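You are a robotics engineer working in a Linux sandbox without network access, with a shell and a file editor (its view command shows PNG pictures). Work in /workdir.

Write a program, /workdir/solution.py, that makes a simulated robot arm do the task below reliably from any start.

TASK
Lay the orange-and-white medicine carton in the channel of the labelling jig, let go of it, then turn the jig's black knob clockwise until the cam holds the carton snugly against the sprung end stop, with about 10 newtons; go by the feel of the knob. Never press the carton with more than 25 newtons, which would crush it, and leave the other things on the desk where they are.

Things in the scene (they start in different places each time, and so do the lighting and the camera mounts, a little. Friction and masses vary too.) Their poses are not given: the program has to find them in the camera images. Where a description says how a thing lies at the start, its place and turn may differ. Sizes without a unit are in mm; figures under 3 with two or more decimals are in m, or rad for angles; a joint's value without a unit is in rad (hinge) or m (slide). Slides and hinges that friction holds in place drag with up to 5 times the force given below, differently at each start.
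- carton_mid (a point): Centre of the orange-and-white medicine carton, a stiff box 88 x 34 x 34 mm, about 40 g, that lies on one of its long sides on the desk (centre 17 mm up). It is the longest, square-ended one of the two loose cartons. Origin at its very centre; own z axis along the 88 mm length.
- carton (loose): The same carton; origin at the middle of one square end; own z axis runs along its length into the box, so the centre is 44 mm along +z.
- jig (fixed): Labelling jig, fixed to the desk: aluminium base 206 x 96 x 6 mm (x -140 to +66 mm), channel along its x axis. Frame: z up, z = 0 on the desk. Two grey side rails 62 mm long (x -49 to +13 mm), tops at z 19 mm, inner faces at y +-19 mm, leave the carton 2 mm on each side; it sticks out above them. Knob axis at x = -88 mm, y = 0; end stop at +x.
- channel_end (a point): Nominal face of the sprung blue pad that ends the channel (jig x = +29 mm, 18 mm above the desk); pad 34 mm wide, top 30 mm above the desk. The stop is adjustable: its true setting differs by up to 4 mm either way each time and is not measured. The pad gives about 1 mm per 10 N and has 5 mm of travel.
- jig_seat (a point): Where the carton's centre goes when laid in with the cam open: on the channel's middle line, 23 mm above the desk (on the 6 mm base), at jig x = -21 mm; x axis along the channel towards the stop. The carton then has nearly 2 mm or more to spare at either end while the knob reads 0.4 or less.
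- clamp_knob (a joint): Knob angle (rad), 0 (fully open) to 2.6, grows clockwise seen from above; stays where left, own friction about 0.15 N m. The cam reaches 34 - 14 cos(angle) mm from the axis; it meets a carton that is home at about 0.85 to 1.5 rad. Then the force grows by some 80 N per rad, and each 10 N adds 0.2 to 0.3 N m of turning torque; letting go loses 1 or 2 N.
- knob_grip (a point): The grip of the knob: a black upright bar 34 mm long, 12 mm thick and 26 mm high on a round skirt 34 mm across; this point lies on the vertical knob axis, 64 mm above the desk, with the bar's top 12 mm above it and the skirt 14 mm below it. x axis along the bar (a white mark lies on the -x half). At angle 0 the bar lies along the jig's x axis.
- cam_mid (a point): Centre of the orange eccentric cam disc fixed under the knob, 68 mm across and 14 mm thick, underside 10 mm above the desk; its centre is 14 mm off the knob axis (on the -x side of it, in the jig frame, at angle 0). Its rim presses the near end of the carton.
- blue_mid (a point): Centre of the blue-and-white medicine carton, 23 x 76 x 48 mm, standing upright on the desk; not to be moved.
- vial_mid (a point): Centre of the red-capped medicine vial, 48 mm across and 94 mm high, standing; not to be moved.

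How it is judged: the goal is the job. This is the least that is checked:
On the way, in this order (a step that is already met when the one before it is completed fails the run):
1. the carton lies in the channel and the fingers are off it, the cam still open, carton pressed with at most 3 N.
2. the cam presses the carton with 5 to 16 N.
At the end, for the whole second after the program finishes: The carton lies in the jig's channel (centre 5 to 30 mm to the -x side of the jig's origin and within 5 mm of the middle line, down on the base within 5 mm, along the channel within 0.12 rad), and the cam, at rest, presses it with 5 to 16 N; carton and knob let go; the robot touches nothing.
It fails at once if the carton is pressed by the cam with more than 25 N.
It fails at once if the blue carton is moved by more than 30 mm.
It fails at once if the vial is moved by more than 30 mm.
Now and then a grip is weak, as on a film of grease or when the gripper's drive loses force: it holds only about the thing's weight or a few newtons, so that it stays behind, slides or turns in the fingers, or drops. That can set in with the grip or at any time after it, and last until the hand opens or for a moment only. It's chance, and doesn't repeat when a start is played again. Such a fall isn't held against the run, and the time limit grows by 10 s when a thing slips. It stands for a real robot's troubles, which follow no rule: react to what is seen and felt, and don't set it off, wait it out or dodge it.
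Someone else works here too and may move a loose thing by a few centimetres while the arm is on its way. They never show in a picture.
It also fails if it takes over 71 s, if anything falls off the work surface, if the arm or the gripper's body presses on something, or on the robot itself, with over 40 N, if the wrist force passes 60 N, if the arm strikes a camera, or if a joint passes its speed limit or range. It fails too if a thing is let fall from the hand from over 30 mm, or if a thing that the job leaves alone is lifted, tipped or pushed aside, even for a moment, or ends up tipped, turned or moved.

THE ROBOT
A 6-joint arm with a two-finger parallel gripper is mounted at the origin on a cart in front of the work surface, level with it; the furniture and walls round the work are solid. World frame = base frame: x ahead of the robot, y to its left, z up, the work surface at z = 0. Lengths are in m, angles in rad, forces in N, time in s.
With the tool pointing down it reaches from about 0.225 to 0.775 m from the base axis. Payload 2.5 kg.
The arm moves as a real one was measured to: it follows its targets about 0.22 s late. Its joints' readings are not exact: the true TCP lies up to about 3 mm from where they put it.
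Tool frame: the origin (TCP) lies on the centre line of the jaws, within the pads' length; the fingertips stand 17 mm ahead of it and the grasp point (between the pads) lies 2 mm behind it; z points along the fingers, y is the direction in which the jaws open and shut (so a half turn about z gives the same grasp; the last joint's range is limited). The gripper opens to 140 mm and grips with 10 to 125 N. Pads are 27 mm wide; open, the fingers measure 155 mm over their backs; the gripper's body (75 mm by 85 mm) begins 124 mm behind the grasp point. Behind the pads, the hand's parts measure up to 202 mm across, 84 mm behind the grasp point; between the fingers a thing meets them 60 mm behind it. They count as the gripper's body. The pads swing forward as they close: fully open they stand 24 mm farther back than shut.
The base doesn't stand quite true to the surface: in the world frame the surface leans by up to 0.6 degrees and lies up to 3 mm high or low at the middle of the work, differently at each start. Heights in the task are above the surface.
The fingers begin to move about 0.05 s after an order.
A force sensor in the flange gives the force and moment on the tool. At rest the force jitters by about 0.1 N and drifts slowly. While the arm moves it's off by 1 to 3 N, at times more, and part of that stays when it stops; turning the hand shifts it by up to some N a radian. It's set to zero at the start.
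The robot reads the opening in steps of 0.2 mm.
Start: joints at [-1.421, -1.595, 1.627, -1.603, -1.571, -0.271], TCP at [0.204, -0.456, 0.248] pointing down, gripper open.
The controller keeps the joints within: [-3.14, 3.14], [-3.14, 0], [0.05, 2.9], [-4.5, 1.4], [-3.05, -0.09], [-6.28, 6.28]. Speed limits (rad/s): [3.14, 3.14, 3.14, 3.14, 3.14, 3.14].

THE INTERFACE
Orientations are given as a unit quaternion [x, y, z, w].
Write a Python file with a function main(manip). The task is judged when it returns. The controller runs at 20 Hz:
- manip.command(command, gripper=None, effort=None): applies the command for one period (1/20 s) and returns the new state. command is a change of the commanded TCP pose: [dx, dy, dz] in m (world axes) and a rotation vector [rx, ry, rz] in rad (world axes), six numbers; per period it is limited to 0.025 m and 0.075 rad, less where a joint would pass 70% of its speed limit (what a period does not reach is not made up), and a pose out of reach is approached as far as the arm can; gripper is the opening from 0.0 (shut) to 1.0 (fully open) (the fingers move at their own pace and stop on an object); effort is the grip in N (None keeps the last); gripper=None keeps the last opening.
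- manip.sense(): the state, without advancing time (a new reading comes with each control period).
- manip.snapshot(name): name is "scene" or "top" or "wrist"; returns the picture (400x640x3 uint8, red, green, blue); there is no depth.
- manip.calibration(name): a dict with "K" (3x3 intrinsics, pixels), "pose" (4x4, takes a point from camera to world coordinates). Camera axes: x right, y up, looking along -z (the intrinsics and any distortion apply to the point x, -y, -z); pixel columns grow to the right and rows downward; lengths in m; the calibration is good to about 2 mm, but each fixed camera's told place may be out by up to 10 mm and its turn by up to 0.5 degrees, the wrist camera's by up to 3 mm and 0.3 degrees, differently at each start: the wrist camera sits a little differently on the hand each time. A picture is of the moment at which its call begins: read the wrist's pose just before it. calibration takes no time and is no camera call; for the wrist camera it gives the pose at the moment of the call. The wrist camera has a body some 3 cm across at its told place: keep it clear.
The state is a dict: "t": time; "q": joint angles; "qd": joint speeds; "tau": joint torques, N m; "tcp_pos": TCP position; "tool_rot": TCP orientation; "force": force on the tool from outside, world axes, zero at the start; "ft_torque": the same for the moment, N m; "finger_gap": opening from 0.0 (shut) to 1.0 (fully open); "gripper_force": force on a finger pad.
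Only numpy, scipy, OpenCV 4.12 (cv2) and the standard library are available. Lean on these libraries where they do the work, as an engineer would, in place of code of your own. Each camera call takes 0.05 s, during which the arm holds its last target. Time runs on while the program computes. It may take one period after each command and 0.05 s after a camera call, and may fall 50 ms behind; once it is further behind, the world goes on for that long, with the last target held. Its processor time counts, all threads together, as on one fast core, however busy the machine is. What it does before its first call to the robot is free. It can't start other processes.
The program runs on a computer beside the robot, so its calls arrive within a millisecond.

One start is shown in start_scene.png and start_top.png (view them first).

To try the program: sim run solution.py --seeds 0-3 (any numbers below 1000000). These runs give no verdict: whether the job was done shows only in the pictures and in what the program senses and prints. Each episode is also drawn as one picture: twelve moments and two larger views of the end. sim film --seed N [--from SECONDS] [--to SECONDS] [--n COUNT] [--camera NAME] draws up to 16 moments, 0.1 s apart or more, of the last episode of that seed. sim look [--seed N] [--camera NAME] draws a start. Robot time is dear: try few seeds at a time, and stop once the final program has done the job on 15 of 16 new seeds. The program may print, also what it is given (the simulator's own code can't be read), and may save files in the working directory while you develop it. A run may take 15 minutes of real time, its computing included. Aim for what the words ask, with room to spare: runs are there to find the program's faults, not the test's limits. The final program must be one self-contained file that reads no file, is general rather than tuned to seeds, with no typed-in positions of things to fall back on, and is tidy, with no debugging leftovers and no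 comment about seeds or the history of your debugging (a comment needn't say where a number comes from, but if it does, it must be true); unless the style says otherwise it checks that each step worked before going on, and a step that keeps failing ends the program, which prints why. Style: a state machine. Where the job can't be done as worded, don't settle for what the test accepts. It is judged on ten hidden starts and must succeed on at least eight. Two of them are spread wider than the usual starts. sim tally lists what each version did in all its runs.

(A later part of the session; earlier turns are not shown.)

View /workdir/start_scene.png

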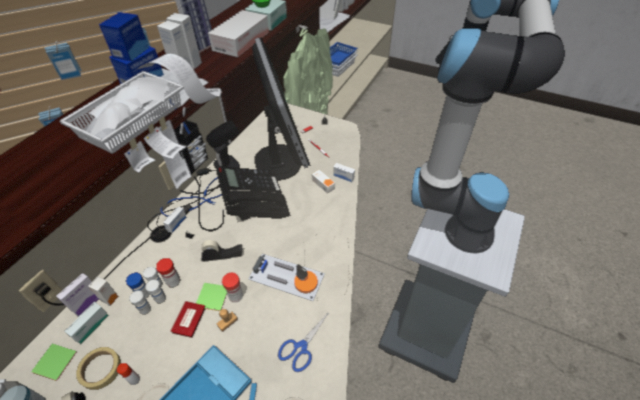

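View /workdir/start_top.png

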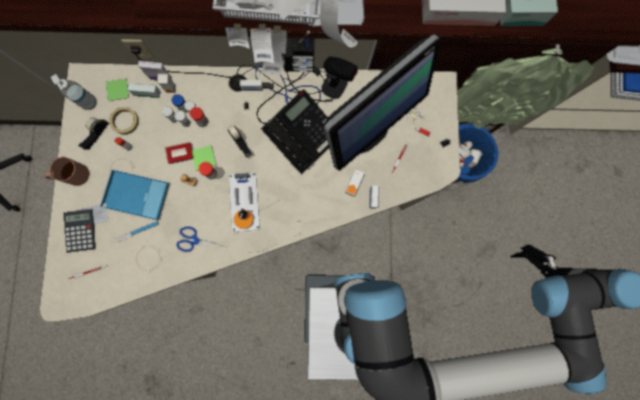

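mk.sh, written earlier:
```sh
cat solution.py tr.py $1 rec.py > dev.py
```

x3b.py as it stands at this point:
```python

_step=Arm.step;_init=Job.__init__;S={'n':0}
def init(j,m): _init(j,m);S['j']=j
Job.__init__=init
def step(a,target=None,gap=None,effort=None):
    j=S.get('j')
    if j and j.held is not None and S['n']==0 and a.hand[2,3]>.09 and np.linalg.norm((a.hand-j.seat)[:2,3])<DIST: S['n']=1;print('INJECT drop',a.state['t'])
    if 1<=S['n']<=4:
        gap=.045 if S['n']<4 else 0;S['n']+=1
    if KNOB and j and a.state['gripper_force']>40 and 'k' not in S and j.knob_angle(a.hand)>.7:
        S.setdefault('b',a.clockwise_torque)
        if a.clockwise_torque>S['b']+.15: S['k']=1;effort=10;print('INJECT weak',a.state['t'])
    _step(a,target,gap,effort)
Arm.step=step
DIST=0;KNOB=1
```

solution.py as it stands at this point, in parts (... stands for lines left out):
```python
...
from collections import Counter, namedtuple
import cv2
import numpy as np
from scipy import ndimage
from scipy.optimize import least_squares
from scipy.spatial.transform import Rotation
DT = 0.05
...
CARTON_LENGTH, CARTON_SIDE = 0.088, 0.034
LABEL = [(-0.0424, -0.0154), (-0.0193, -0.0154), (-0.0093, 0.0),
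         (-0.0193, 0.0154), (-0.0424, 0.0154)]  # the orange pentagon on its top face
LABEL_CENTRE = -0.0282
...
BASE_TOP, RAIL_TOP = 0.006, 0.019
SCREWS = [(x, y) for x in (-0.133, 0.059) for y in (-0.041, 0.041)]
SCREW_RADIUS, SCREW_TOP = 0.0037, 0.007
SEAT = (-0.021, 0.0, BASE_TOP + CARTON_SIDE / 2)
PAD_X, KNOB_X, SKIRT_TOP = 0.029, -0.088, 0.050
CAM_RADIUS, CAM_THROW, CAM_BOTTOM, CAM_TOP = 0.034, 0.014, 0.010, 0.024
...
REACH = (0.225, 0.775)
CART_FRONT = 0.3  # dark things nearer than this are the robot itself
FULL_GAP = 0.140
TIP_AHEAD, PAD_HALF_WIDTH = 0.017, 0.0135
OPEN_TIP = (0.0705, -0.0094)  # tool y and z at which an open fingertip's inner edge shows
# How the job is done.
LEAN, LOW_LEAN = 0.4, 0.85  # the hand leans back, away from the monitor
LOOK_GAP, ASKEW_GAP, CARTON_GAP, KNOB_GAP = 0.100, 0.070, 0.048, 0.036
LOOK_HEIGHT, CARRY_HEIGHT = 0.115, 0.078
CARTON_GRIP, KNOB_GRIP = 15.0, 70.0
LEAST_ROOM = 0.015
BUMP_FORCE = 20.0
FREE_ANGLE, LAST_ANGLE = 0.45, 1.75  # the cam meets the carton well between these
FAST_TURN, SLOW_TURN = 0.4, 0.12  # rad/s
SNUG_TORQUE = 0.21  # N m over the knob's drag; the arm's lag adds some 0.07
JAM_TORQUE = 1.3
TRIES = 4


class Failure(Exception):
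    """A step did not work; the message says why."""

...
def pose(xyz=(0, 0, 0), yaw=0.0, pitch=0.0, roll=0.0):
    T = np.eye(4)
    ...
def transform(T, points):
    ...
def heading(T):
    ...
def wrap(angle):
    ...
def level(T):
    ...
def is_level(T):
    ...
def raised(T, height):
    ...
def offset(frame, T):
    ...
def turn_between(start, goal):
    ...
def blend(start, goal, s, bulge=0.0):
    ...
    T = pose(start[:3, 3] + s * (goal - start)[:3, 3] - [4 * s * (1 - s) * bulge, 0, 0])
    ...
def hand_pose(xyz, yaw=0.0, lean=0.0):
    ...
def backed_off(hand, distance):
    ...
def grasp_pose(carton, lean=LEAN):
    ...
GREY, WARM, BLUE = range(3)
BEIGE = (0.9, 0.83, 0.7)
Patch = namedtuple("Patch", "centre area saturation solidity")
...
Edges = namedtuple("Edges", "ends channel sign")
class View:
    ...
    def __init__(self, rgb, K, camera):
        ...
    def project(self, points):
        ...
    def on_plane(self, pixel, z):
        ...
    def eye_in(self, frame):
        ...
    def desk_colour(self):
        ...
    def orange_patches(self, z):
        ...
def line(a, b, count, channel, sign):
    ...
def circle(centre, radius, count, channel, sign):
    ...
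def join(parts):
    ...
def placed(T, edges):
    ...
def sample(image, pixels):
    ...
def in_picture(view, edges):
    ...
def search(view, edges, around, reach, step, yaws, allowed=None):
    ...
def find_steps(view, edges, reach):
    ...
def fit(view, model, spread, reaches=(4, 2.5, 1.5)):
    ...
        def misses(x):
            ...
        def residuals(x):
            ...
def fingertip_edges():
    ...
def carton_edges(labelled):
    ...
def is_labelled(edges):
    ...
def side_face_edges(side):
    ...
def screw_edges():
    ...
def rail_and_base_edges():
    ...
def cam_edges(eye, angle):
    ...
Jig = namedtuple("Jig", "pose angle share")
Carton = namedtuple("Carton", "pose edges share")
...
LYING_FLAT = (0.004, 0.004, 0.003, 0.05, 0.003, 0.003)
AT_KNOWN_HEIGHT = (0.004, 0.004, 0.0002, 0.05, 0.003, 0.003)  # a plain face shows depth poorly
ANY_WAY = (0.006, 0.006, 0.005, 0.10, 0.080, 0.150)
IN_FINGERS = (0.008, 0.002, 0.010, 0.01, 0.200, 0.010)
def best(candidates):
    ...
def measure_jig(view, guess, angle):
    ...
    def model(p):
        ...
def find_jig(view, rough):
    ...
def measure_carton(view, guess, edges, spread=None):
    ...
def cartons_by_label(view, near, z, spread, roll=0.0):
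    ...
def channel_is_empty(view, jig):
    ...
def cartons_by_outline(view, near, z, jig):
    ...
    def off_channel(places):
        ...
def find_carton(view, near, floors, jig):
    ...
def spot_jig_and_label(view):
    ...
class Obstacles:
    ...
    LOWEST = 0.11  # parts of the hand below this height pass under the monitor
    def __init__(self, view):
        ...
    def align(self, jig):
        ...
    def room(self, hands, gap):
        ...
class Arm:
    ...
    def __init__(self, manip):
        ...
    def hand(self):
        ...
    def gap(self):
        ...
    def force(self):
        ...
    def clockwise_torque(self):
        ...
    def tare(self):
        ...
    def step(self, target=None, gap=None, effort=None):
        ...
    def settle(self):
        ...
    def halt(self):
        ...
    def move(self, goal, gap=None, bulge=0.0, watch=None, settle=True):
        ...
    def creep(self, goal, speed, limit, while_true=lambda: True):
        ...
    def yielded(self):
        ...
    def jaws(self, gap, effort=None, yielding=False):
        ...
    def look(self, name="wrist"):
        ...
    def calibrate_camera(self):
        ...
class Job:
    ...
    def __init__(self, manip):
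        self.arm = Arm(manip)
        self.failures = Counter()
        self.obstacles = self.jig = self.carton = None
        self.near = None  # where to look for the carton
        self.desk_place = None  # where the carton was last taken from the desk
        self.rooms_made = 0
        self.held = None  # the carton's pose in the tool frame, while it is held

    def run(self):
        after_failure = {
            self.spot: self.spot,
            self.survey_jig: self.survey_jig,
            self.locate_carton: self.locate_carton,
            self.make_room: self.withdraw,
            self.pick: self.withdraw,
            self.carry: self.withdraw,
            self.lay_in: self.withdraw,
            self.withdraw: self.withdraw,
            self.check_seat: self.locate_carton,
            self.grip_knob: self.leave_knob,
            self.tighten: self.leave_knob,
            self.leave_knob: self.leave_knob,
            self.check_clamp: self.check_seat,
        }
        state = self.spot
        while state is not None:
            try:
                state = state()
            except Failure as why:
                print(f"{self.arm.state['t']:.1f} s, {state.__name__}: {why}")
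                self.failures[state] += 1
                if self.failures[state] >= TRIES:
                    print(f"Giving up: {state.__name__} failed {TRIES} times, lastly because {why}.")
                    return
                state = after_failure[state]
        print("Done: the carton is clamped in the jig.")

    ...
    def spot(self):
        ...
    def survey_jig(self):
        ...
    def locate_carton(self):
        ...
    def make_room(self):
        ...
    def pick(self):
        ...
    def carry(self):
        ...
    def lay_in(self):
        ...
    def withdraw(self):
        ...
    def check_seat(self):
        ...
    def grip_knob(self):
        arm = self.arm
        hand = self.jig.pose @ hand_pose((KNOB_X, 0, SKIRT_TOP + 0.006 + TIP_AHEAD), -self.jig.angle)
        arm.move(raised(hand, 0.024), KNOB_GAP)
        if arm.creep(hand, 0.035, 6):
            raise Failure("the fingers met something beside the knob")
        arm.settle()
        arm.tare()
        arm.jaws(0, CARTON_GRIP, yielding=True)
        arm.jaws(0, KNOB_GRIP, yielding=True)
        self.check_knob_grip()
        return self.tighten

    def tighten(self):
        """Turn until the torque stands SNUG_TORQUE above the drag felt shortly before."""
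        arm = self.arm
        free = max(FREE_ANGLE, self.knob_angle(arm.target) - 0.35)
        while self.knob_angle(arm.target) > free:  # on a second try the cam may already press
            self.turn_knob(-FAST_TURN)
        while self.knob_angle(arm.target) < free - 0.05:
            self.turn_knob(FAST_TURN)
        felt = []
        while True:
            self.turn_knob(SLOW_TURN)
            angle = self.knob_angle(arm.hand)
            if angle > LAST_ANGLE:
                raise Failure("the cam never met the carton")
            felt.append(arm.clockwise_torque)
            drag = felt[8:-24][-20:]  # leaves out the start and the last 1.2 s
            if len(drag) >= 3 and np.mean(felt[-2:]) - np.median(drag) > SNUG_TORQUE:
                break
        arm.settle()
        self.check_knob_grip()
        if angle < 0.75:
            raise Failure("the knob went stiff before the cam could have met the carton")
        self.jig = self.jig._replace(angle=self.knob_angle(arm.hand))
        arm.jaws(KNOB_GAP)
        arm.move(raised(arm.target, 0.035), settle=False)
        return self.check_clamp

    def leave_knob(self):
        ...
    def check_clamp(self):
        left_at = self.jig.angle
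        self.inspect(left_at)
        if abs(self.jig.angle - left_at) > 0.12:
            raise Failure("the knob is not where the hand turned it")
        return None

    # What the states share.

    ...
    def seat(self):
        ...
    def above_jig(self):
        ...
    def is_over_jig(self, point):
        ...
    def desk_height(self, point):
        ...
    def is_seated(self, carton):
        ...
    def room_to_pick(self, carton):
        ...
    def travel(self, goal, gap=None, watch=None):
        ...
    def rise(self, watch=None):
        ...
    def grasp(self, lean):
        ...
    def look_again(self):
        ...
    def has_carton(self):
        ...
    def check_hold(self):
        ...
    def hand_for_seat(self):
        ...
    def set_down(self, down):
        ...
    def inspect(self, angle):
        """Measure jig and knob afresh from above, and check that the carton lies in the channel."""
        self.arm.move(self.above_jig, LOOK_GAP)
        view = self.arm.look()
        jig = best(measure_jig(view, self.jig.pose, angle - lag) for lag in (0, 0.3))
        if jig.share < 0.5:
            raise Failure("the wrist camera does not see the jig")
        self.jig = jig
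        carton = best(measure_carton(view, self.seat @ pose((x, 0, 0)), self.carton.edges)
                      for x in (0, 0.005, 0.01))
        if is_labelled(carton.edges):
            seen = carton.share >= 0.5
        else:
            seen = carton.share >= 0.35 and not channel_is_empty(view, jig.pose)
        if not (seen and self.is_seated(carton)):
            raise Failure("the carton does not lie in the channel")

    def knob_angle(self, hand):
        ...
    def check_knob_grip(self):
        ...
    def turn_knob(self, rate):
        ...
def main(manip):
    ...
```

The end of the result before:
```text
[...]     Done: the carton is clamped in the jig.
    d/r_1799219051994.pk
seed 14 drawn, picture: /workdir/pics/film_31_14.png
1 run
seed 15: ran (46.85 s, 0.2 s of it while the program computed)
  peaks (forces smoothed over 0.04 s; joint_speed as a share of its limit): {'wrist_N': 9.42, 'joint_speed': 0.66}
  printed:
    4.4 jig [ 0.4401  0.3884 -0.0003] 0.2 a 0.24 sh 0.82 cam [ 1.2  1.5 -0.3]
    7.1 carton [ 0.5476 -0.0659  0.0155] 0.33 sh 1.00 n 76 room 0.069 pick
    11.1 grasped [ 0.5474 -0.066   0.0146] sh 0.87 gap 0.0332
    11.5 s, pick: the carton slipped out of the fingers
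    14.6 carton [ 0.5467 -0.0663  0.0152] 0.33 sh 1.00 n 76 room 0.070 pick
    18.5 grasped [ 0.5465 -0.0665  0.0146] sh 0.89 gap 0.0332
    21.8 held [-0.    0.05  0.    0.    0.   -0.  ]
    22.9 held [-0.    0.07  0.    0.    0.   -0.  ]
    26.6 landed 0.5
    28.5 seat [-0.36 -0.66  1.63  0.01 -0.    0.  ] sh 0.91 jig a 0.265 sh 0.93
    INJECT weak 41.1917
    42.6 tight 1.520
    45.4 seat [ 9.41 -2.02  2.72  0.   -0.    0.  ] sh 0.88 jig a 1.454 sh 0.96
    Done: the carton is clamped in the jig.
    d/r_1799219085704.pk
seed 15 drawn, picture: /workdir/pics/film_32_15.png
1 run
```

```bash
cd /workdir; python3 - <<'E'
import pickle
L,P=pickle.load(open('d/r_1799219085704.pk','rb'))
print([(round(l['t'],2),round(l['finger_gap']*140,1),round(l['gripper_force']),round(float(l['ft_torque'][2]),2)) for l in L if 40.6<l['t']<42.1])
E
sed -i 's/S\[.k.\]=1;effort=10;/S["k"]=1;effort=10;gap=.016;/' x3.py;  (cat x3.py; echo "DIST=0;KNOB=1") > x3b.py; sh mk.sh x3b.py; sim run dev.py --seeds 16
```

```text
[(40.64, 8.5, 74, 0.94), (40.69, 8.5, 74, 0.93), (40.74, 8.5, 74, 0.93), (40.79, 8.5, 74, 0.93), (40.84, 8.5, 74, 0.92), (40.89, 8.5, 74, 0.95), (40.94, 8.5, 74, 0.96), (40.99, 8.5, 74, 0.98), (41.04, 8.5, 74, 1.0), (41.09, 8.5, 74, 1.03), (41.14, 8.5, 74, 1.05), (41.19, 8.5, 74, 1.08), (41.24, 8.5, 74, 1.09), (41.29, 8.5, 74, 1.13), (41.34, 8.5, 74, 1.14), (41.39, 8.5, 74, 1.17), (41.44, 8.5, 74, 1.19), (41.49, 8.5, 74, 1.21), (41.54, 8.5, 74, 1.24), (41.59, 8.5, 74, 1.15), (41.64, 8.5, 74, 1.21), (41.69, 8.5, 74, 1.24), (41.74, 8.5, 74, 1.25), (41.79, 8.5, 74, 1.26), (41.84, 8.5, 74, 1.26), (41.89, 8.5, 74, 1.28), (41.94, 8.5, 74, 1.27), (41.99, 18.3, 0, 0.16), (42.04, 30.8, 0, 0.17), (42.09, 35.8, 0, 0.18)]
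seed 16: ran (57.28 s, 0.18 s of it while the program computed)
  peaks (forces smoothed over 0.04 s; joint_speed as a share of its limit): {'wrist_N': 12.02, 'joint_speed': 0.68}; upsets: ['carton was moved 20 mm at 1.7 s']
  printed:
    4.2 jig [0.4919 0.3125 0.0024] -0.1 a 0.21 sh 0.88 cam [ 2.9 -1.  -0.8]
    6.4 carton [ 0.5081 -0.0253  0.0211] -0.27 sh 1.00 n 76 room 0.035 pick
    10.4 grasped [ 0.5067 -0.0256  0.0217] sh 0.95 gap 0.0332
    10.8 s, pick: the carton slipped out of the fingers
    13.7 carton [ 0.5076 -0.0261  0.0208] -0.26 sh 0.99 n 76 room 0.036 pick
    17.6 grasped [ 0.5069 -0.0263  0.0214] sh 0.87 gap 0.0332
    20.5 held [-0.   -0.04  0.   -0.    0.   -0.  ]
    21.7 held [-0.   0.1  0.  -0.   0.  -0. ]
    25.3 landed 0.4
    27.2 seat [-0.99 -1.16  0.87  0.   -0.   -0.  ] sh 0.92 jig a 0.208 sh 0.94
    INJECT weak 38.8833
    39.0 s, tighten: the grip on the knob is not firm
    43.0 seat [ 7.7  -1.95  1.77  0.   -0.    0.  ] sh 0.91 jig a 1.307 sh 0.96
    53.3 tight 1.389
    55.9 seat [ 7.7  -1.8   2.98 -0.   -0.    0.  ] sh 0.89 jig a 1.337 sh 0.96
    Done: the carton is clamped in the jig.
    d/r_1799219143010.pk
seed 16 drawn, picture: /workdir/pics/film_33_16.png
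1 run
```

```bash
cd /workdir; python3 - <<'E'
s=open('solution.py').read()
def rep(a,b):
    global s
    assert s.count(a)==1,(s.count(a),a)
    s=s.replace(a,b)
rep("JAM_TORQUE = 1.3","JAM_TORQUE = 1.5")
rep('''        print("Done: the carton is clamped in the jig.")
''','')
rep('''        self.inspect(left_at)
''','''        carton = self.inspect(left_at)
''')
rep('''turned it")
        return None''','''turned it")
        x, y, _, yaw, _, _ = offset(self.jig.pose, carton.pose)
        print(f"Done: carton at jig x {1000 * x:.0f} mm, y {1000 * y:.0f} mm, turned {yaw:.2f} rad; knob "
              f"at {self.jig.angle:.2f} rad, left with {self.snug_torque:.2f} N m over its drag.")
        return None''')
rep('''            raise Failure("the carton does not lie in the channel")
''','''            raise Failure("the carton does not lie in the channel")
        return carton
''')
rep('''        self.check_knob_grip()
        if angle < 0.75:
            raise Failure("the knob went stiff before the cam could have met the carton")
''','''        self.check_knob_grip()
        if angle < FIRST_ANGLE:
            raise Failure("the knob went stiff before the cam could have met the carton")
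        self.snug_torque = arm.clockwise_torque - np.median(drag)
''')
rep('''FREE_ANGLE, LAST_ANGLE = 0.45, 1.75  # the cam meets the carton well between these''','''FREE_ANGLE = 0.45  # up to here the cam is open
FIRST_ANGLE, LAST_ANGLE = 0.75, 1.8  # it can only be snug between these''')
rep('''        self.rooms_made = 0
''','')
rep('''while it is held
''','''while it is held
        self.rooms_made = 0
        self.snug_torque = None
''')
open('solution.py','w').write(s)
E
awk 'length>108{print FILENAME": "FNR": "length}' solution.py; sed -n '/^class Job/,$p' solution.py
```

```text
class Job:
    """The state machine. Each state is a method that does one step, checks it and
    returns the next state; if it raises Failure, the table in run() says what follows."""

    def __init__(self, manip):
        self.arm = Arm(manip)
        self.failures = Counter()
        self.obstacles = self.jig = self.carton = None
        self.near = None  # where to look for the carton
        self.desk_place = None  # where the carton was last taken from the desk
        self.held = None  # the carton's pose in the tool frame, while it is held
        self.rooms_made = 0
        self.snug_torque = None

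    def run(self):
        after_failure = {
            self.spot: self.spot,
            self.survey_jig: self.survey_jig,
            self.locate_carton: self.locate_carton,
            self.make_room: self.withdraw,
            self.pick: self.withdraw,
            self.carry: self.withdraw,
            self.lay_in: self.withdraw,
            self.withdraw: self.withdraw,
            self.check_seat: self.locate_carton,
            self.grip_knob: self.leave_knob,
            self.tighten: self.leave_knob,
            self.leave_knob: self.leave_knob,
            self.check_clamp: self.check_seat,
        }
        state = self.spot
        while state is not None:
            try:
                state = state()
            except Failure as why:
                print(f"{self.arm.state['t']:.1f} s, {state.__name__}: {why}")
                self.failures[state] += 1
                if self.failures[state] >= TRIES:
                    print(f"Giving up: {state.__name__} failed {TRIES} times, lastly because {why}.")
                    return
                state = after_failure[state]

    # States.

    def spot(self):
        self.arm.calibrate_camera()
        view = self.arm.look("top")
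        self.obstacles = Obstacles(view)
        if self.failures[self.spot] % 2:
            view = self.arm.look("scene")
        rough, self.near = spot_jig_and_label(view)
        self.jig = Jig(rough, 0.0, 0.0)
        return self.survey_jig

    def survey_jig(self):
        side = 0.02 * (0, 1, -1, 0)[self.failures[self.survey_jig]]
        self.travel(self.jig.pose @ hand_pose((-0.015, side, LOOK_HEIGHT), lean=LEAN), LOOK_GAP)
        jig = find_jig(self.arm.look(), self.jig.pose)
        if jig.share < 0.55:
            raise Failure("the wrist camera does not see the jig")
        self.jig = jig
        self.obstacles.align(jig)
        return self.locate_carton

    def locate_carton(self):
        over_jig = self.is_over_jig(self.near)
        vantages = [hand_pose(np.r_[self.near[:2], LOOK_HEIGHT] + shift, lean=LEAN) for shift in
                    ((-0.05, 0, 0), (-0.11, 0, 0.03), (-0.09, -0.07, 0.02), (-0.09, 0.07, 0.02))]
        if over_jig:
            vantages.insert(0, self.above_jig)
        self.travel(vantages[self.failures[self.locate_carton]], LOOK_GAP)
        floors = np.array([0, BASE_TOP, RAIL_TOP] if over_jig else [0]) + self.desk_height(self.near)
        view = self.arm.look()
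        carton = find_carton(view, self.near, floors, self.jig.pose)
        if carton is None:
            glimpse = best(cartons_by_label(view, self.near, floors[0] + CARTON_SIDE / 2, LYING_FLAT))
            if glimpse.share > 0.3:
                self.near = glimpse.pose[:3, 3]
            raise Failure("the wrist camera does not see the carton")
        self.failures[self.locate_carton] = 0
        self.carton, self.near = carton, carton.pose[:3, 3]
        cam_open = self.jig.angle < FREE_ANGLE
        if self.is_seated(carton) and not (cam_open and self.failures[self.check_seat]):
            return self.check_seat
        if self.is_over_jig(self.near) or self.room_to_pick(carton.pose) >= LEAST_ROOM:
            return self.pick
        return self.make_room

    def make_room(self):
        """Reach in low and turn the carton, or draw it out, until it can be picked as usual."""
        self.rooms_made += 1
        changes = sorted(((pull, turn) for pull in (0, 0.02, 0.04) for turn in np.linspace(-0.9, 0.9, 13)),
                         key=lambda change: 60 * change[0] + abs(change[1]))
        places = (level(self.carton.pose) @ pose((-pull, 0, 0), turn) for pull, turn in changes)
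        place = next((p for p in places if self.room_to_pick(p) >= 1.8 * LEAST_ROOM), None)
        if place is None or self.rooms_made > TRIES:
            raise Failure("there is no room for the hand at the carton")
        self.grasp(LOW_LEAN)
        down = grasp_pose(place, LOW_LEAN)
        self.arm.move(raised(self.arm.target, 0.005), watch=self.check_hold, settle=False)
        self.arm.move(raised(down, 0.005), watch=self.check_hold)
        self.set_down(down)
        self.arm.move(backed_off(self.arm.target, 0.06), settle=False)
        self.near = place[:3, 3]
        return self.locate_carton

    def pick(self):
        self.grasp(LEAN)
        self.arm.move(backed_off(raised(self.arm.target, 0.045), 0.04), watch=self.check_hold, settle=False)
        if not is_level(self.carton.pose) or abs(self.arm.gap - CARTON_SIDE) > 0.003:
            raise Failure("the carton is held askew")
        return self.carry

    def carry(self):
        self.travel(raised(grasp_pose(self.seat), CARRY_HEIGHT), watch=self.check_hold)
        return self.lay_in

    def lay_in(self):
        self.arm.move(raised(self.hand_for_seat(), 0.028), watch=self.check_hold)
        down = self.hand_for_seat()
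        self.arm.move(raised(down, 0.026), watch=self.check_hold)
        stopped = self.arm.creep(raised(down, 0.004), 0.018, 5, self.has_carton)
        self.check_hold()
        if stopped and self.arm.hand[2, 3] > down[2, 3] + 0.008:
            raise Failure("the carton caught on the jig")
        self.set_down(down)
        self.arm.move(raised(self.arm.target, 0.05), settle=False)
        return self.check_seat

    def withdraw(self):
        """Get clear after trouble with the carton; if the hand still has it, lay it on the desk."""
        arm = self.arm
        arm.settle()
        if self.held is not None and self.has_carton() and self.desk_place is not None:
            down = grasp_pose(self.desk_place)
            self.rise(self.check_hold)
            self.travel(raised(down, CARRY_HEIGHT), watch=self.check_hold)
            arm.move(raised(down, 0.028), watch=self.check_hold)
            arm.creep(down, 0.02, 5, self.has_carton)
            arm.jaws(ASKEW_GAP)
        self.held = None
        self.rise()
        return self.locate_carton

    def check_seat(self):
        self.inspect(self.jig.angle)
        return self.grip_knob

    def grip_knob(self):
        arm = self.arm
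        hand = self.jig.pose @ hand_pose((KNOB_X, 0, SKIRT_TOP + 0.006 + TIP_AHEAD), -self.jig.angle)
        arm.move(raised(hand, 0.024), KNOB_GAP)
        if arm.creep(hand, 0.035, 6):
            raise Failure("the fingers met something beside the knob")
        arm.settle()
        arm.tare()
        arm.jaws(0, CARTON_GRIP, yielding=True)
        arm.jaws(0, KNOB_GRIP, yielding=True)
        self.check_knob_grip()
        return self.tighten

    def tighten(self):
        """Turn until the torque stands SNUG_TORQUE above the drag felt shortly before."""
        arm = self.arm
        free = max(FREE_ANGLE, self.knob_angle(arm.target) - 0.35)
        while self.knob_angle(arm.target) > free:  # on a second try the cam may already press
            self.turn_knob(-FAST_TURN)
        while self.knob_angle(arm.target) < free - 0.05:
            self.turn_knob(FAST_TURN)
        felt = []
        while True:
            self.turn_knob(SLOW_TURN)
            angle = self.knob_angle(arm.hand)
            if angle > LAST_ANGLE:
                raise Failure("the cam never met the carton")
            felt.append(arm.clockwise_torque)
            drag = felt[8:-24][-20:]  # leaves out the start and the last 1.2 s
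            if len(drag) >= 3 and np.mean(felt[-2:]) - np.median(drag) > SNUG_TORQUE:
                break
        arm.settle()
        self.check_knob_grip()
        if angle < FIRST_ANGLE:
            raise Failure("the knob went stiff before the cam could have met the carton")
        self.snug_torque = arm.clockwise_torque - np.median(drag)
        self.jig = self.jig._replace(angle=self.knob_angle(arm.hand))
        arm.jaws(KNOB_GAP)
        arm.move(raised(arm.target, 0.035), settle=False)
        return self.check_clamp

    def leave_knob(self):
        self.arm.jaws(KNOB_GAP)
        self.jig = self.jig._replace(angle=self.knob_angle(self.arm.hand))
        self.rise()
        return self.check_seat

    def check_clamp(self):
        left_at = self.jig.angle
        carton = self.inspect(left_at)
        if abs(self.jig.angle - left_at) > 0.12:
            raise Failure("the knob is not where the hand turned it")
        x, y, _, yaw, _, _ = offset(self.jig.pose, carton.pose)
        print(f"Done: carton at jig x {1000 * x:.0f} mm, y {1000 * y:.0f} mm, turned {yaw:.2f} rad; knob "
              f"at {self.jig.angle:.2f} rad, left with {self.snug_torque:.2f} N m over its drag.")
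        return None

    # What the states share.

    @property
    def seat(self):
        return self.jig.pose @ pose(SEAT)

    @property
    def above_jig(self):
        return self.jig.pose @ hand_pose((-0.045, 0, LOOK_HEIGHT))

    def is_over_jig(self, point):
        x, y, _ = transform(np.linalg.inv(self.jig.pose), point)
        return -0.15 < x < 0.08 and abs(y) < 0.07

    def desk_height(self, point):
        """The desk leans a little: weigh the heights measured so far by their nearness."""
        known = [self.jig.pose[:3, 3]]
        if self.desk_place is not None:
            known.append(self.desk_place[:3, 3] - (0, 0, CARTON_SIDE / 2))
        known = np.array(known)
        return np.average(known[:, 2], weights=1 / (np.linalg.norm((known - point)[:, :2], axis=1) + 0.01))

    def is_seated(self, carton):
        x, y, z, yaw, pitch, roll = offset(self.seat, carton.pose)
        return (-0.008 < x < 0.016 and abs(y) < 0.005 and abs(z) < 0.006
                and max(abs(yaw), abs(pitch), abs(roll)) < 0.12)

    def room_to_pick(self, carton):
        hand = grasp_pose(carton)
        return self.obstacles.room([hand, backed_off(hand, 0.05), backed_off(raised(hand, 0.045), 0.04)],
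                                   CARTON_GAP)

    def travel(self, goal, gap=None, watch=None):
        """Move to the goal on the straightest path that keeps clear of the tall equipment."""
        start, widest = self.arm.target, max(self.arm.gap, gap or 0)
        wanted = min(0.035, self.obstacles.room([start, goal], widest) - 0.002)
        for bulge in np.arange(0, 0.13, 0.02):
            path = [blend(start, goal, s, bulge) for s in np.linspace(0, 1, 25)]
            if self.obstacles.room(path, widest) >= wanted:
                break
        self.arm.move(goal, gap, bulge, watch)

    def rise(self, watch=None):
        """Back out along the fingers, or straight up where the knob is behind them."""
        hand = self.arm.target
        climb = max(0.0, LOOK_HEIGHT - hand[2, 3])
        if self.is_over_jig(hand[:3, 3]):
            self.arm.move(raised(hand, climb), watch=watch)
        else:
            self.arm.move(backed_off(hand, min(climb / -hand[2, 2], 0.09)), watch=watch)

    def grasp(self, lean):
        """Close in on the carton, looking again on the way in case it was moved, and grip it."""
        arm = self.arm
        gap = CARTON_GAP if is_level(self.carton.pose) else ASKEW_GAP
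        self.travel(backed_off(grasp_pose(self.carton.pose, lean), 0.06), gap)
        self.look_again()
        arm.move(backed_off(grasp_pose(self.carton.pose, lean), 0.027 / np.cos(lean)))
        self.look_again()
        if arm.creep(grasp_pose(self.carton.pose, lean), 0.035, 6):
            raise Failure("the fingers met something beside the carton")
        self.look_again()
        arm.jaws(0, CARTON_GRIP)
        if not self.has_carton():
            arm.jaws(gap)
            raise Failure("the fingers did not close on the carton")
        self.held = np.linalg.inv(grasp_pose(pose(), lean))
        if is_level(self.carton.pose) and not self.is_over_jig(self.carton.pose[:3, 3]):
            self.desk_place = self.carton.pose

    def look_again(self):
        view, (before, edges, _) = self.arm.look(), self.carton
        carton = measure_carton(view, before, edges, None if is_level(before) else ANY_WAY)
        x, y, _, yaw, _, _ = offset(before, carton.pose)
        moved = carton.share < 0.45 or np.hypot(x, y) > 0.007 or abs(yaw) > 0.12
        if not moved and carton.share < 0.75:  # moved lengthwise, it would still match in part
            elsewhere = best(cartons_by_label(view, self.near, before[2, 3], LYING_FLAT))
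            moved = elsewhere.share > carton.share + 0.15
        if moved:
            raise Failure("the carton is not where it was")
        self.carton = carton

    def has_carton(self):
        return 0.8 * CARTON_SIDE < self.arm.gap < 1.45 * CARTON_SIDE

    def check_hold(self):
        self.near = self.arm.hand[:3, 3]
        if not self.has_carton():
            raise Failure("the carton slipped out of the fingers")

    def hand_for_seat(self):
        """See how the carton sits in the fingers, and return the hand pose that seats it."""
        view, edges = self.arm.look(), self.carton.edges
        expected = self.arm.hand @ self.held
        carton = measure_carton(view, expected, edges)
        if carton.share < 0.7:
            slid = best(measure_carton(view, raised(expected, -sag) @ pose(pitch=pitch), edges, IN_FINGERS)
                        for sag in (0, 0.005, 0.01) for pitch in (0, -0.2, 0.2))
            carton = slid if slid.share > carton.share + 0.15 else carton
        if carton.share < 0.45:
            raise Failure("the carton is not seen in the fingers")
        shift = offset(expected, carton.pose)
        if abs(shift[4]) > 0.12 or abs(shift[0]) > 0.012:
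            raise Failure("the carton has shifted too far in the fingers")
        if shift[2] > -0.002 and abs(shift[0]) < 0.004:
            shift[[0, 2]] = 0  # it has not slid, and the look before gripping gave these better
        return grasp_pose(self.seat @ pose(-shift[:3]))

    def set_down(self, down):
        """Lower the carton the last few millimetres, until it is felt to land, and let go."""
        if np.linalg.norm(self.arm.force) < 3:
            self.arm.creep(raised(down, -0.003), 0.006, 3, self.has_carton)
        self.check_hold()
        self.arm.jaws(CARTON_GAP)
        self.held = None

    def inspect(self, angle):
        """Measure jig and knob afresh from above, and check that the carton lies in the channel."""
        self.arm.move(self.above_jig, LOOK_GAP)
        view = self.arm.look()
        jig = best(measure_jig(view, self.jig.pose, angle - lag) for lag in (0, 0.3))
        if jig.share < 0.5:
            raise Failure("the wrist camera does not see the jig")
        self.jig = jig
        carton = best(measure_carton(view, self.seat @ pose((x, 0, 0)), self.carton.edges)
                      for x in (0, 0.005, 0.01))
        if is_labelled(carton.edges):
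            seen = carton.share >= 0.5
        else:
            seen = carton.share >= 0.35 and not channel_is_empty(view, jig.pose)
        if not (seen and self.is_seated(carton)):
            raise Failure("the carton does not lie in the channel")
        return carton

    def knob_angle(self, hand):
        return wrap(heading(self.jig.pose) + np.pi - heading(hand))

    def check_knob_grip(self):
        if not 0.006 < self.arm.gap < 0.014 or self.arm.state["gripper_force"] < KNOB_GRIP / 2:
            raise Failure("the grip on the knob is not firm")

    def turn_knob(self, rate):
        """Turn clockwise at `rate` for one period, giving way sideways to the knob's shaft."""
        self.arm.step(self.arm.yielded() @ pose(yaw=rate * DT))
        self.check_knob_grip()
        if abs(self.arm.clockwise_torque) > JAM_TORQUE or np.linalg.norm(self.arm.force) > 2 * BUMP_FORCE:
            raise Failure("the knob is jammed")


def main(manip):
    Job(manip).run()
```

```bash
cd /workdir; python3 - <<'E'
s=open('solution.py').read()
def rep(a,b):
    global s
    assert s.count(a)==1,(s.count(a),a)
    s=s.replace(a,b)
rep('''        free = max(FREE_ANGLE, self.knob_angle(arm.target) - 0.35)
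        while self.knob_angle(arm.target) > free:  # on a second try the cam may already press
            self.turn_knob(-FAST_TURN)
        while self.knob_angle(arm.target) < free - 0.05:
''','''        # Start clear of the carton (on a second try the cam may already press), with a
        # short forward run first to take up the twist of the pads.
        free = max(FREE_ANGLE, self.knob_angle(arm.target) - 0.5)
        while self.knob_angle(arm.target) > free:
            self.turn_knob(-FAST_TURN)
        while self.knob_angle(arm.target) < free + 0.1:
''')
rep('''np.median(drag)
        self.jig = self''','''np.median(drag)
        if not 0.6 * SNUG_TORQUE < self.snug_torque < 2 * SNUG_TORQUE:
            raise Failure("the knob does not feel snug")
        self.jig = self''')
open('solution.py','w').write(s)
E
(cat x3.py; echo "DIST=0;KNOB=1") > x3b.py; sh mk.sh x3b.py; sim run dev.py --seeds 15; sim run solution.py --seeds 100-107
```

```text
seed 15: ran (52.7 s, 0.15 s of it while the program computed)
  peaks (forces smoothed over 0.04 s; joint_speed as a share of its limit): {'wrist_N': 18.7, 'joint_speed': 0.66}
  printed:
    4.4 jig [ 0.4401  0.3884 -0.0003] 0.2 a 0.24 sh 0.82 cam [ 1.2  1.5 -0.3]
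    7.2 carton [ 0.5477 -0.0658  0.0154] 0.33 sh 1.00 n 76 room 0.069 pick
    11.1 grasped [ 0.5473 -0.066   0.0147] sh 0.89 gap 0.0332
    14.4 held [-0.    0.08  0.    0.    0.   -0.  ]
    15.6 held [-0.   0.1  0.   0.   0.  -0. ]
    19.1 landed 0.6
    21.1 seat [-0.33 -0.69  1.54  0.   -0.    0.  ] sh 0.92 jig a 0.266 sh 0.93
    INJECT weak 32.8
    32.9 s, tighten: the grip on the knob is not firm
    37.1 seat [ 8.7  -1.92  3.22  0.   -0.    0.  ] sh 0.88 jig a 1.420 sh 0.96
    48.5 tight 1.525
    51.4 seat [ 9.5  -2.08  2.64  0.   -0.    0.  ] sh 0.88 jig a 1.468 sh 0.96
    Done: carton at jig x -11 mm, y -2 mm, turned 0.00 rad; knob at 1.47 rad, left with 0.39 N m over its drag.
    d/r_1799219214629.pk
seed 15 drawn, picture: /workdir/pics/film_34_15.png
1 run
seed 100: ran (35.47 s, 0.12 s of it while the program computed)
  peaks (forces smoothed over 0.04 s; joint_speed as a share of its limit): {'wrist_N': 14.4, 'joint_speed': 0.69}
  printed:
    Done: carton at jig x -15 mm, y -2 mm, turned 0.00 rad; knob at 1.21 rad, left with 0.30 N m over its drag.
seed 101: ran (34.08 s, 0.13 s of it while the program computed)
  peaks (forces smoothed over 0.04 s; joint_speed as a share of its limit): {'wrist_N': 6.76, 'joint_speed': 0.67}
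  printed:
    Done: carton at jig x -15 mm, y -2 mm, turned 0.01 rad; knob at 1.15 rad, left with 0.28 N m over its drag.
seed 102: ran (36.38 s, 0.12 s of it while the program computed)
  peaks (forces smoothed over 0.04 s; joint_speed as a share of its limit): {'wrist_N': 7.21, 'joint_speed': 0.69}; upsets: ['carton was moved 26 mm at 1.9 s']
  printed:
    Done: carton at jig x -14 mm, y -2 mm, turned 0.00 rad; knob at 1.29 rad, left with 0.25 N m over its drag.
seed 103: ran (30.57 s, 0.12 s of it while the program computed)
  peaks (forces smoothed over 0.04 s; joint_speed as a share of its limit): {'wrist_N': 8.41, 'joint_speed': 0.69}; upsets: ['carton was moved 18 mm at 2.3 s']
  printed:
    Done: carton at jig x -19 mm, y -1 mm, turned 0.02 rad; knob at 0.90 rad, left with 0.23 N m over its drag.
seed 104: ran (37.09 s, 0.14 s of it while the program computed)
  peaks (forces smoothed over 0.04 s; joint_speed as a share of its limit): {'wrist_N': 7.75, 'joint_speed': 0.68}
  printed:
    Done: carton at jig x -12 mm, y -2 mm, turned -0.00 rad; knob at 1.42 rad, left with 0.28 N m over its drag.
seed 105: ran (32.68 s, 0.13 s of it while the program computed)
  peaks (forces smoothed over 0.04 s; joint_speed as a share of its limit): {'wrist_N': 9.18, 'joint_speed': 0.69}; upsets: ['carton was moved 29 mm at 2.3 s']
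  printed:
    Done: carton at jig x -14 mm, y -2 mm, turned 0.01 rad; knob at 1.23 rad, left with 0.33 N m over its drag.
seed 106: ran (34.48 s, 0.13 s of it while the program computed)
  peaks (forces smoothed over 0.04 s; joint_speed as a share of its limit): {'wrist_N': 8.39, 'joint_speed': 0.65}
  printed:
    Done: carton at jig x -13 mm, y -2 mm, turned 0.00 rad; knob at 1.33 rad, left with 0.24 N m over its drag.
seed 107: ran (37.13 s, 0.13 s of it while the program computed)
  peaks (forces smoothed over 0.04 s; joint_speed as a share of its limit): {'wrist_N': 10.47, 'joint_speed': 0.67}
  printed:
    Done: carton at jig x -12 mm, y -2 mm, turned 0.00 rad; knob at 1.30 rad, left with 0.23 N m over its drag.
seed 100 drawn, picture: /workdir/pics/film_42_100.png
seed 101 drawn, picture: /workdir/pics/film_42_101.png
seed 102 drawn, picture: /workdir/pics/film_42_102.png
seed 103 drawn, picture: /workdir/pics/film_42_103.png
seed 104 drawn, picture: /workdir/pics/film_42_104.png
seed 105 drawn, picture: /workdir/pics/film_42_105.png
seed 106 drawn, picture: /workdir/pics/film_42_106.png
seed 107 drawn, picture: /workdir/pics/film_42_107.png
8 run
```

```bash
cd /workdir; sim run solution.py --seeds 108-115; python3 - <<'E'
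import cv2,glob,numpy as np
I=[]
for s in range(100,116):
    im=cv2.imread(sorted(glob.glob(f'pics/film_*_{s}.png'))[-1]);t=im[675+60:675+340,170:400].copy();cv2.putText(t,str(s),(3,15),0,.5,(0,0,255));I.append(t)
cv2.imwrite('m.png',np.vstack([np.hstack(I[:8]),np.hstack(I[8:])]))
E
```

View /workdir/m.png

```text
seed 108: ran (37.13 s, 0.12 s of it while the program computed)
  peaks (forces smoothed over 0.04 s; joint_speed as a share of its limit): {'wrist_N': 7.76, 'joint_speed': 0.66}; upsets: ['carton was moved 27 mm at 2.1 s']
  printed:
    Done: carton at jig x -15 mm, y -2 mm, turned 0.01 rad; knob at 1.27 rad, left with 0.30 N m over its drag.
seed 109: ran (36.63 s, 0.12 s of it while the program computed)
  peaks (forces smoothed over 0.04 s; joint_speed as a share of its limit): {'wrist_N': 6.93, 'joint_speed': 0.69}
  printed:
    Done: carton at jig x -13 mm, y -2 mm, turned -0.01 rad; knob at 1.34 rad, left with 0.32 N m over its drag.
seed 110: ran (33.02 s, 0.12 s of it while the program computed)
  peaks (forces smoothed over 0.04 s; joint_speed as a share of its limit): {'wrist_N': 10.73, 'joint_speed': 0.68}
  printed:
    Done: carton at jig x -17 mm, y -2 mm, turned 0.00 rad; knob at 1.10 rad, left with 0.23 N m over its drag.
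seed 111: ran (38.03 s, 0.12 s of it while the program computed)
  peaks (forces smoothed over 0.04 s; joint_speed as a share of its limit): {'wrist_N': 9.6, 'joint_speed': 0.67}
  printed:
    Done: carton at jig x -12 mm, y -2 mm, turned 0.00 rad; knob at 1.43 rad, left with 0.21 N m over its drag.
seed 112: ran (35.48 s, 0.13 s of it while the program computed)
  peaks (forces smoothed over 0.04 s; joint_speed as a share of its limit): {'wrist_N': 9.07, 'joint_speed': 0.66}
  printed:
    Done: carton at jig x -14 mm, y -2 mm, turned -0.00 rad; knob at 1.25 rad, left with 0.29 N m over its drag.
seed 113: ran (33.91 s, 0.16 s of it while the program computed)
  peaks (forces smoothed over 0.04 s; joint_speed as a share of its limit): {'wrist_N': 10.12, 'joint_speed': 0.67}
  printed:
    Done: carton at jig x -14 mm, y -2 mm, turned 0.00 rad; knob at 1.26 rad, left with 0.16 N m over its drag.
seed 114: stopped at 15.98 s: the arm or the gripper's body pressed on something with over 40 N (15.98 s, 0.14 s of it while the program computed)
  peaks (forces smoothed over 0.04 s; joint_speed as a share of its limit): {'wrist_N': 5.71, 'joint_speed': 0.69}
seed 115: ran (41.01 s, 0.16 s of it while the program computed)
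  peaks (forces smoothed over 0.04 s; joint_speed as a share of its limit): {'wrist_N': 8.07, 'joint_speed': 0.65}
  printed:
    Done: carton at jig x -17 mm, y -2 mm, turned -0.00 rad; knob at 0.99 rad, left with 0.27 N m over its drag.
seed 108 drawn, picture: /workdir/pics/film_50_108.png
seed 109 drawn, picture: /workdir/pics/film_50_109.png
seed 110 drawn, picture: /workdir/pics/film_50_110.png
seed 111 drawn, picture: /workdir/pics/film_50_111.png
seed 112 drawn, picture: /workdir/pics/film_50_112.png
seed 113 drawn, picture: /workdir/pics/film_50_113.png
seed 114 drawn, picture: /workdir/pics/film_50_114.png
seed 115 drawn, picture: /workdir/pics/film_50_115.png
8 run
```

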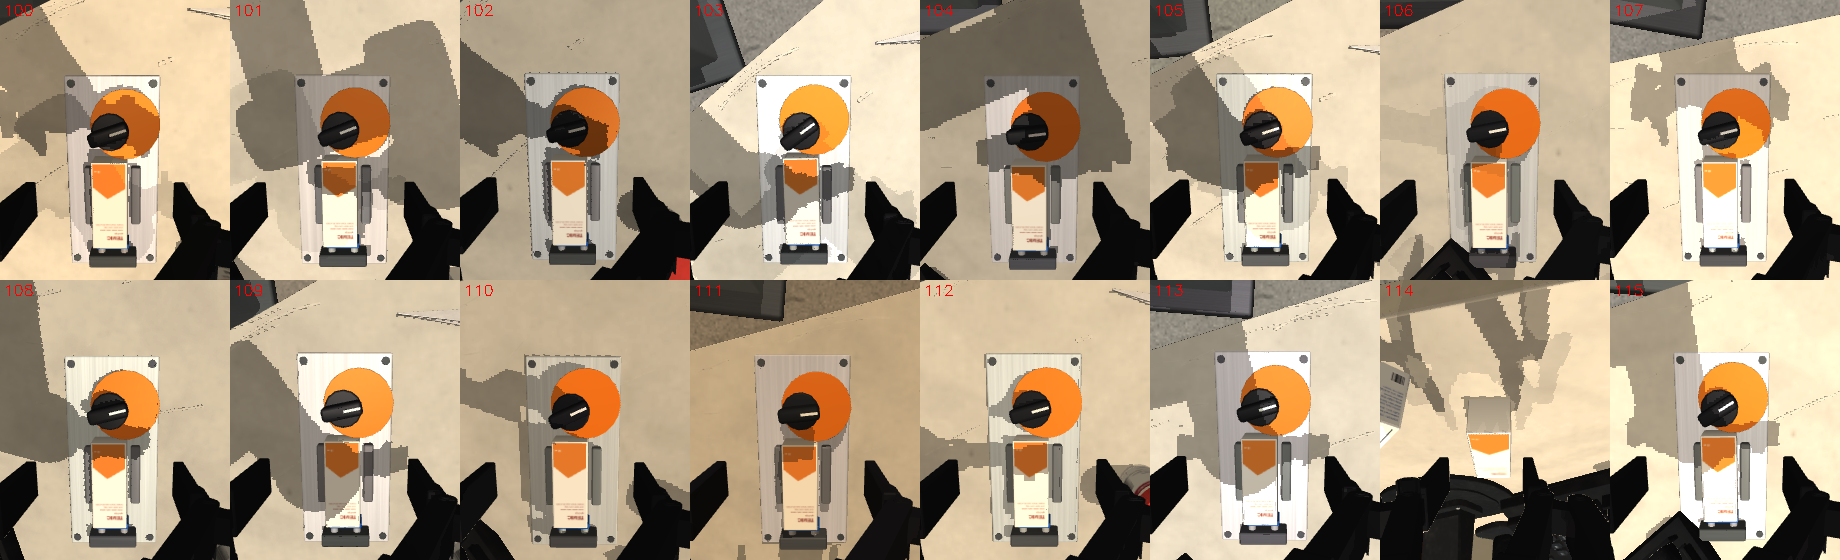

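View /workdir/pics/film_50_114.png

```bash
cd /workdir; cat > fk.py <<'E'
import numpy as np,pickle,glob
np.set_printoptions(precision=3,suppress=True,linewidth=200)
D=[.1625,0,0,.1333,.0997,.0996];A=[0,-.425,-.3922,0,0,0];AL=[np.pi/2,0,0,np.pi/2,-np.pi/2,0]
def fk(q):
    T=np.diag([-1.,-1,1,1]);out=[]
    for t,d,a,al in zip(q,D,A,AL):
        c,s,ca,sa=np.cos(t),np.sin(t),np.cos(al),np.sin(al)
        T=T@np.array([[c,-s*ca,s*sa,a*c],[s,c*ca,-c*sa,a*s],[0,sa,ca,d],[0,0,0,1]]);out.append(T)
    return out
if __name__=='__main__':
  for f in('d/r_1799218253324.pk','d/r_1799218406446.pk'):
    L,P=pickle.load(open(f,'rb'))
    for l in L[0:400:30]:
        F=fk(l['q']);print(round(l['t'],1),l['q'],l['tcp_pos'],(np.linalg.inv(F[5])@np.r_[l['tcp_pos'],1])[:3],F[3][:3,3])
  print(max((max(l['q'][2] for l in pickle.load(open(f,'rb'))[0]),f) for f in glob.glob('d/r_*')))
E
python3 fk.py
```

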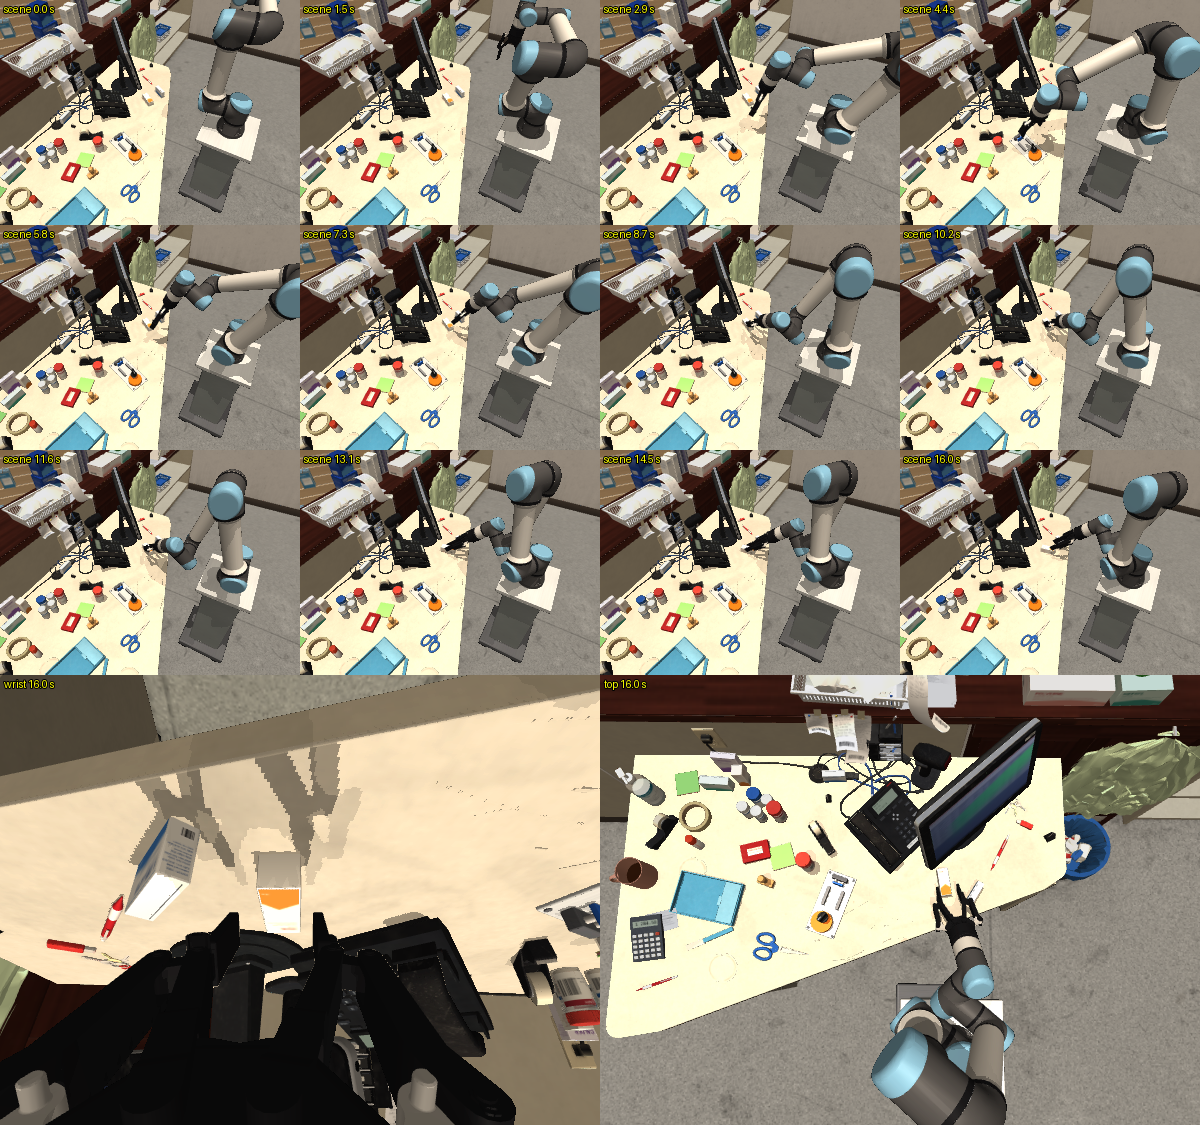

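```text
0.1 [-1.421 -1.595  1.627 -1.604 -1.571 -0.271] [ 0.204 -0.456  0.248] [-0.001 -0.     0.227] [ 0.189 -0.358  0.575]
1.6 [-1.139 -2.016  2.065 -1.615 -1.409  0.761] [ 0.298 -0.201  0.204] [-0.001  0.     0.227] [ 0.208 -0.134  0.527]
3.1 [ 0.33  -1.659  2.154 -2.397 -1.75   3.505] [0.454 0.236 0.128] [0.001 0.    0.227] [0.248 0.226 0.399]
4.9 [ 0.404 -1.563  2.105 -2.438 -1.804  3.735] [0.469 0.264 0.116] [ 0.001 -0.     0.226] [0.26  0.256 0.385]
6.4 [-0.324 -1.822  2.345 -2.475 -1.447  2.842] [0.48  0.023 0.115] [0.001 0.001 0.227] [0.264 0.052 0.378]
7.9 [ 0.11  -1.377  2.494 -3.376 -2.112  3.7  ] [0.51  0.022 0.075] [0.001 0.    0.226] [0.238 0.16  0.227]
9.5 [ 0.079 -1.31   2.483 -3.45  -2.092  3.671] [0.522 0.012 0.061] [0.001 0.    0.226] [0.25  0.154 0.211]
11.1 [ 0.027 -1.196  2.45  -3.551 -2.06   3.629] [ 0.545 -0.005  0.037] [0.001 0.    0.226] [0.274 0.141 0.185]
12.6 [-0.613 -1.359  2.701 -3.582 -1.018  2.556] [0.527 0.003 0.041] [0.    0.001 0.227] [0.223 0.006 0.196]
14.1 [-0.67  -1.369  2.7   -3.506 -0.931  2.429] [0.526 0.004 0.04 ] [0.    0.001 0.227] [ 0.223 -0.006  0.198]
15.6 [-0.702 -1.429  2.723 -3.448 -0.913  2.395] [0.516 0.001 0.046] [0.    0.001 0.227] [ 0.214 -0.006  0.206]
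17.1 [-0.374 -1.821  2.344 -2.47  -1.427  2.794] [0.481 0.005 0.115] [0.001 0.001 0.227] [0.267 0.038 0.378]
18.6 [-0.444 -1.708  2.318 -2.495 -1.318  2.484] [ 0.504 -0.001  0.089] [0.    0.001 0.227] [0.295 0.007 0.359]
20.2 [-0.419 -1.599  2.335 -2.626 -1.326  2.509] [0.519 0.002 0.055] [0.    0.001 0.227] [0.309 0.008 0.324]
0.1 [-1.421 -1.595  1.627 -1.604 -1.571 -0.271] [ 0.204 -0.456  0.248] [-0.001 -0.     0.227] [ 0.189 -0.358  0.575]
1.6 [-1.181 -2.019  2.046 -1.58  -1.43   0.62 ] [ 0.281 -0.211  0.21 ] [-0.001  0.     0.227] [ 0.202 -0.142  0.535]
3.1 [ 0.364 -1.723  2.174 -2.341 -1.728  3.392] [0.424 0.25  0.137] [0.001 0.    0.227] [0.222 0.227 0.412]
4.8 [ 0.628 -1.389  1.892 -2.329 -1.879  3.993] [0.461 0.378 0.116] [ 0.001 -0.     0.226] [0.262 0.355 0.392]
6.3 [-0.403 -1.895  2.389 -2.436 -1.423  2.778] [0.458 0.003 0.115] [0.001 0.001 0.227] [0.245 0.04  0.379]
7.9 [-0.375 -1.604  2.714 -3.47  -1.474  3.033] [ 0.49  -0.015  0.078] [0.001 0.001 0.227] [0.198 0.065 0.236]
9.4 [-0.344 -1.432  2.72  -3.706 -1.512  3.09 ] [ 0.503 -0.017  0.067] [0.001 0.001 0.227] [0.203 0.069 0.207]
11.0 [-0.337 -1.26   2.654 -3.813 -1.517  3.094] [ 0.531 -0.025  0.041] [0.001 0.001 0.227] [0.232 0.06  0.181]
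12.6 [-0.677 -1.366  2.681 -3.541 -0.995  2.524] [ 0.532 -0.027  0.043] [0.    0.001 0.227] [ 0.228 -0.012  0.199]
14.1 [-0.712 -1.362  2.679 -3.503 -0.941  2.447] [ 0.532 -0.028  0.041] [0.    0.001 0.227] [ 0.228 -0.021  0.199]
15.6 [-0.774 -1.499  2.719 -3.366 -0.906  2.381] [ 0.513 -0.032  0.057] [0.    0.001 0.227] [ 0.211 -0.02   0.218]
17.1 [-0.453 -1.801  2.326 -2.459 -1.399  2.72 ] [ 0.488 -0.026  0.115] [0.001 0.001 0.227] [0.276 0.014 0.38 ]
18.6 [-0.49  -1.682  2.3   -2.507 -1.324  2.504] [ 0.512 -0.031  0.089] [0.    0.001 0.227] [ 0.303 -0.011  0.358]
20.2 [-0.464 -1.563  2.317 -2.649 -1.332  2.527] [ 0.528 -0.028  0.05 ] [0.    0.001 0.227] [ 0.318 -0.01   0.319]
(np.float64(2.770092), 'd/r_1799218253324.pk')
```

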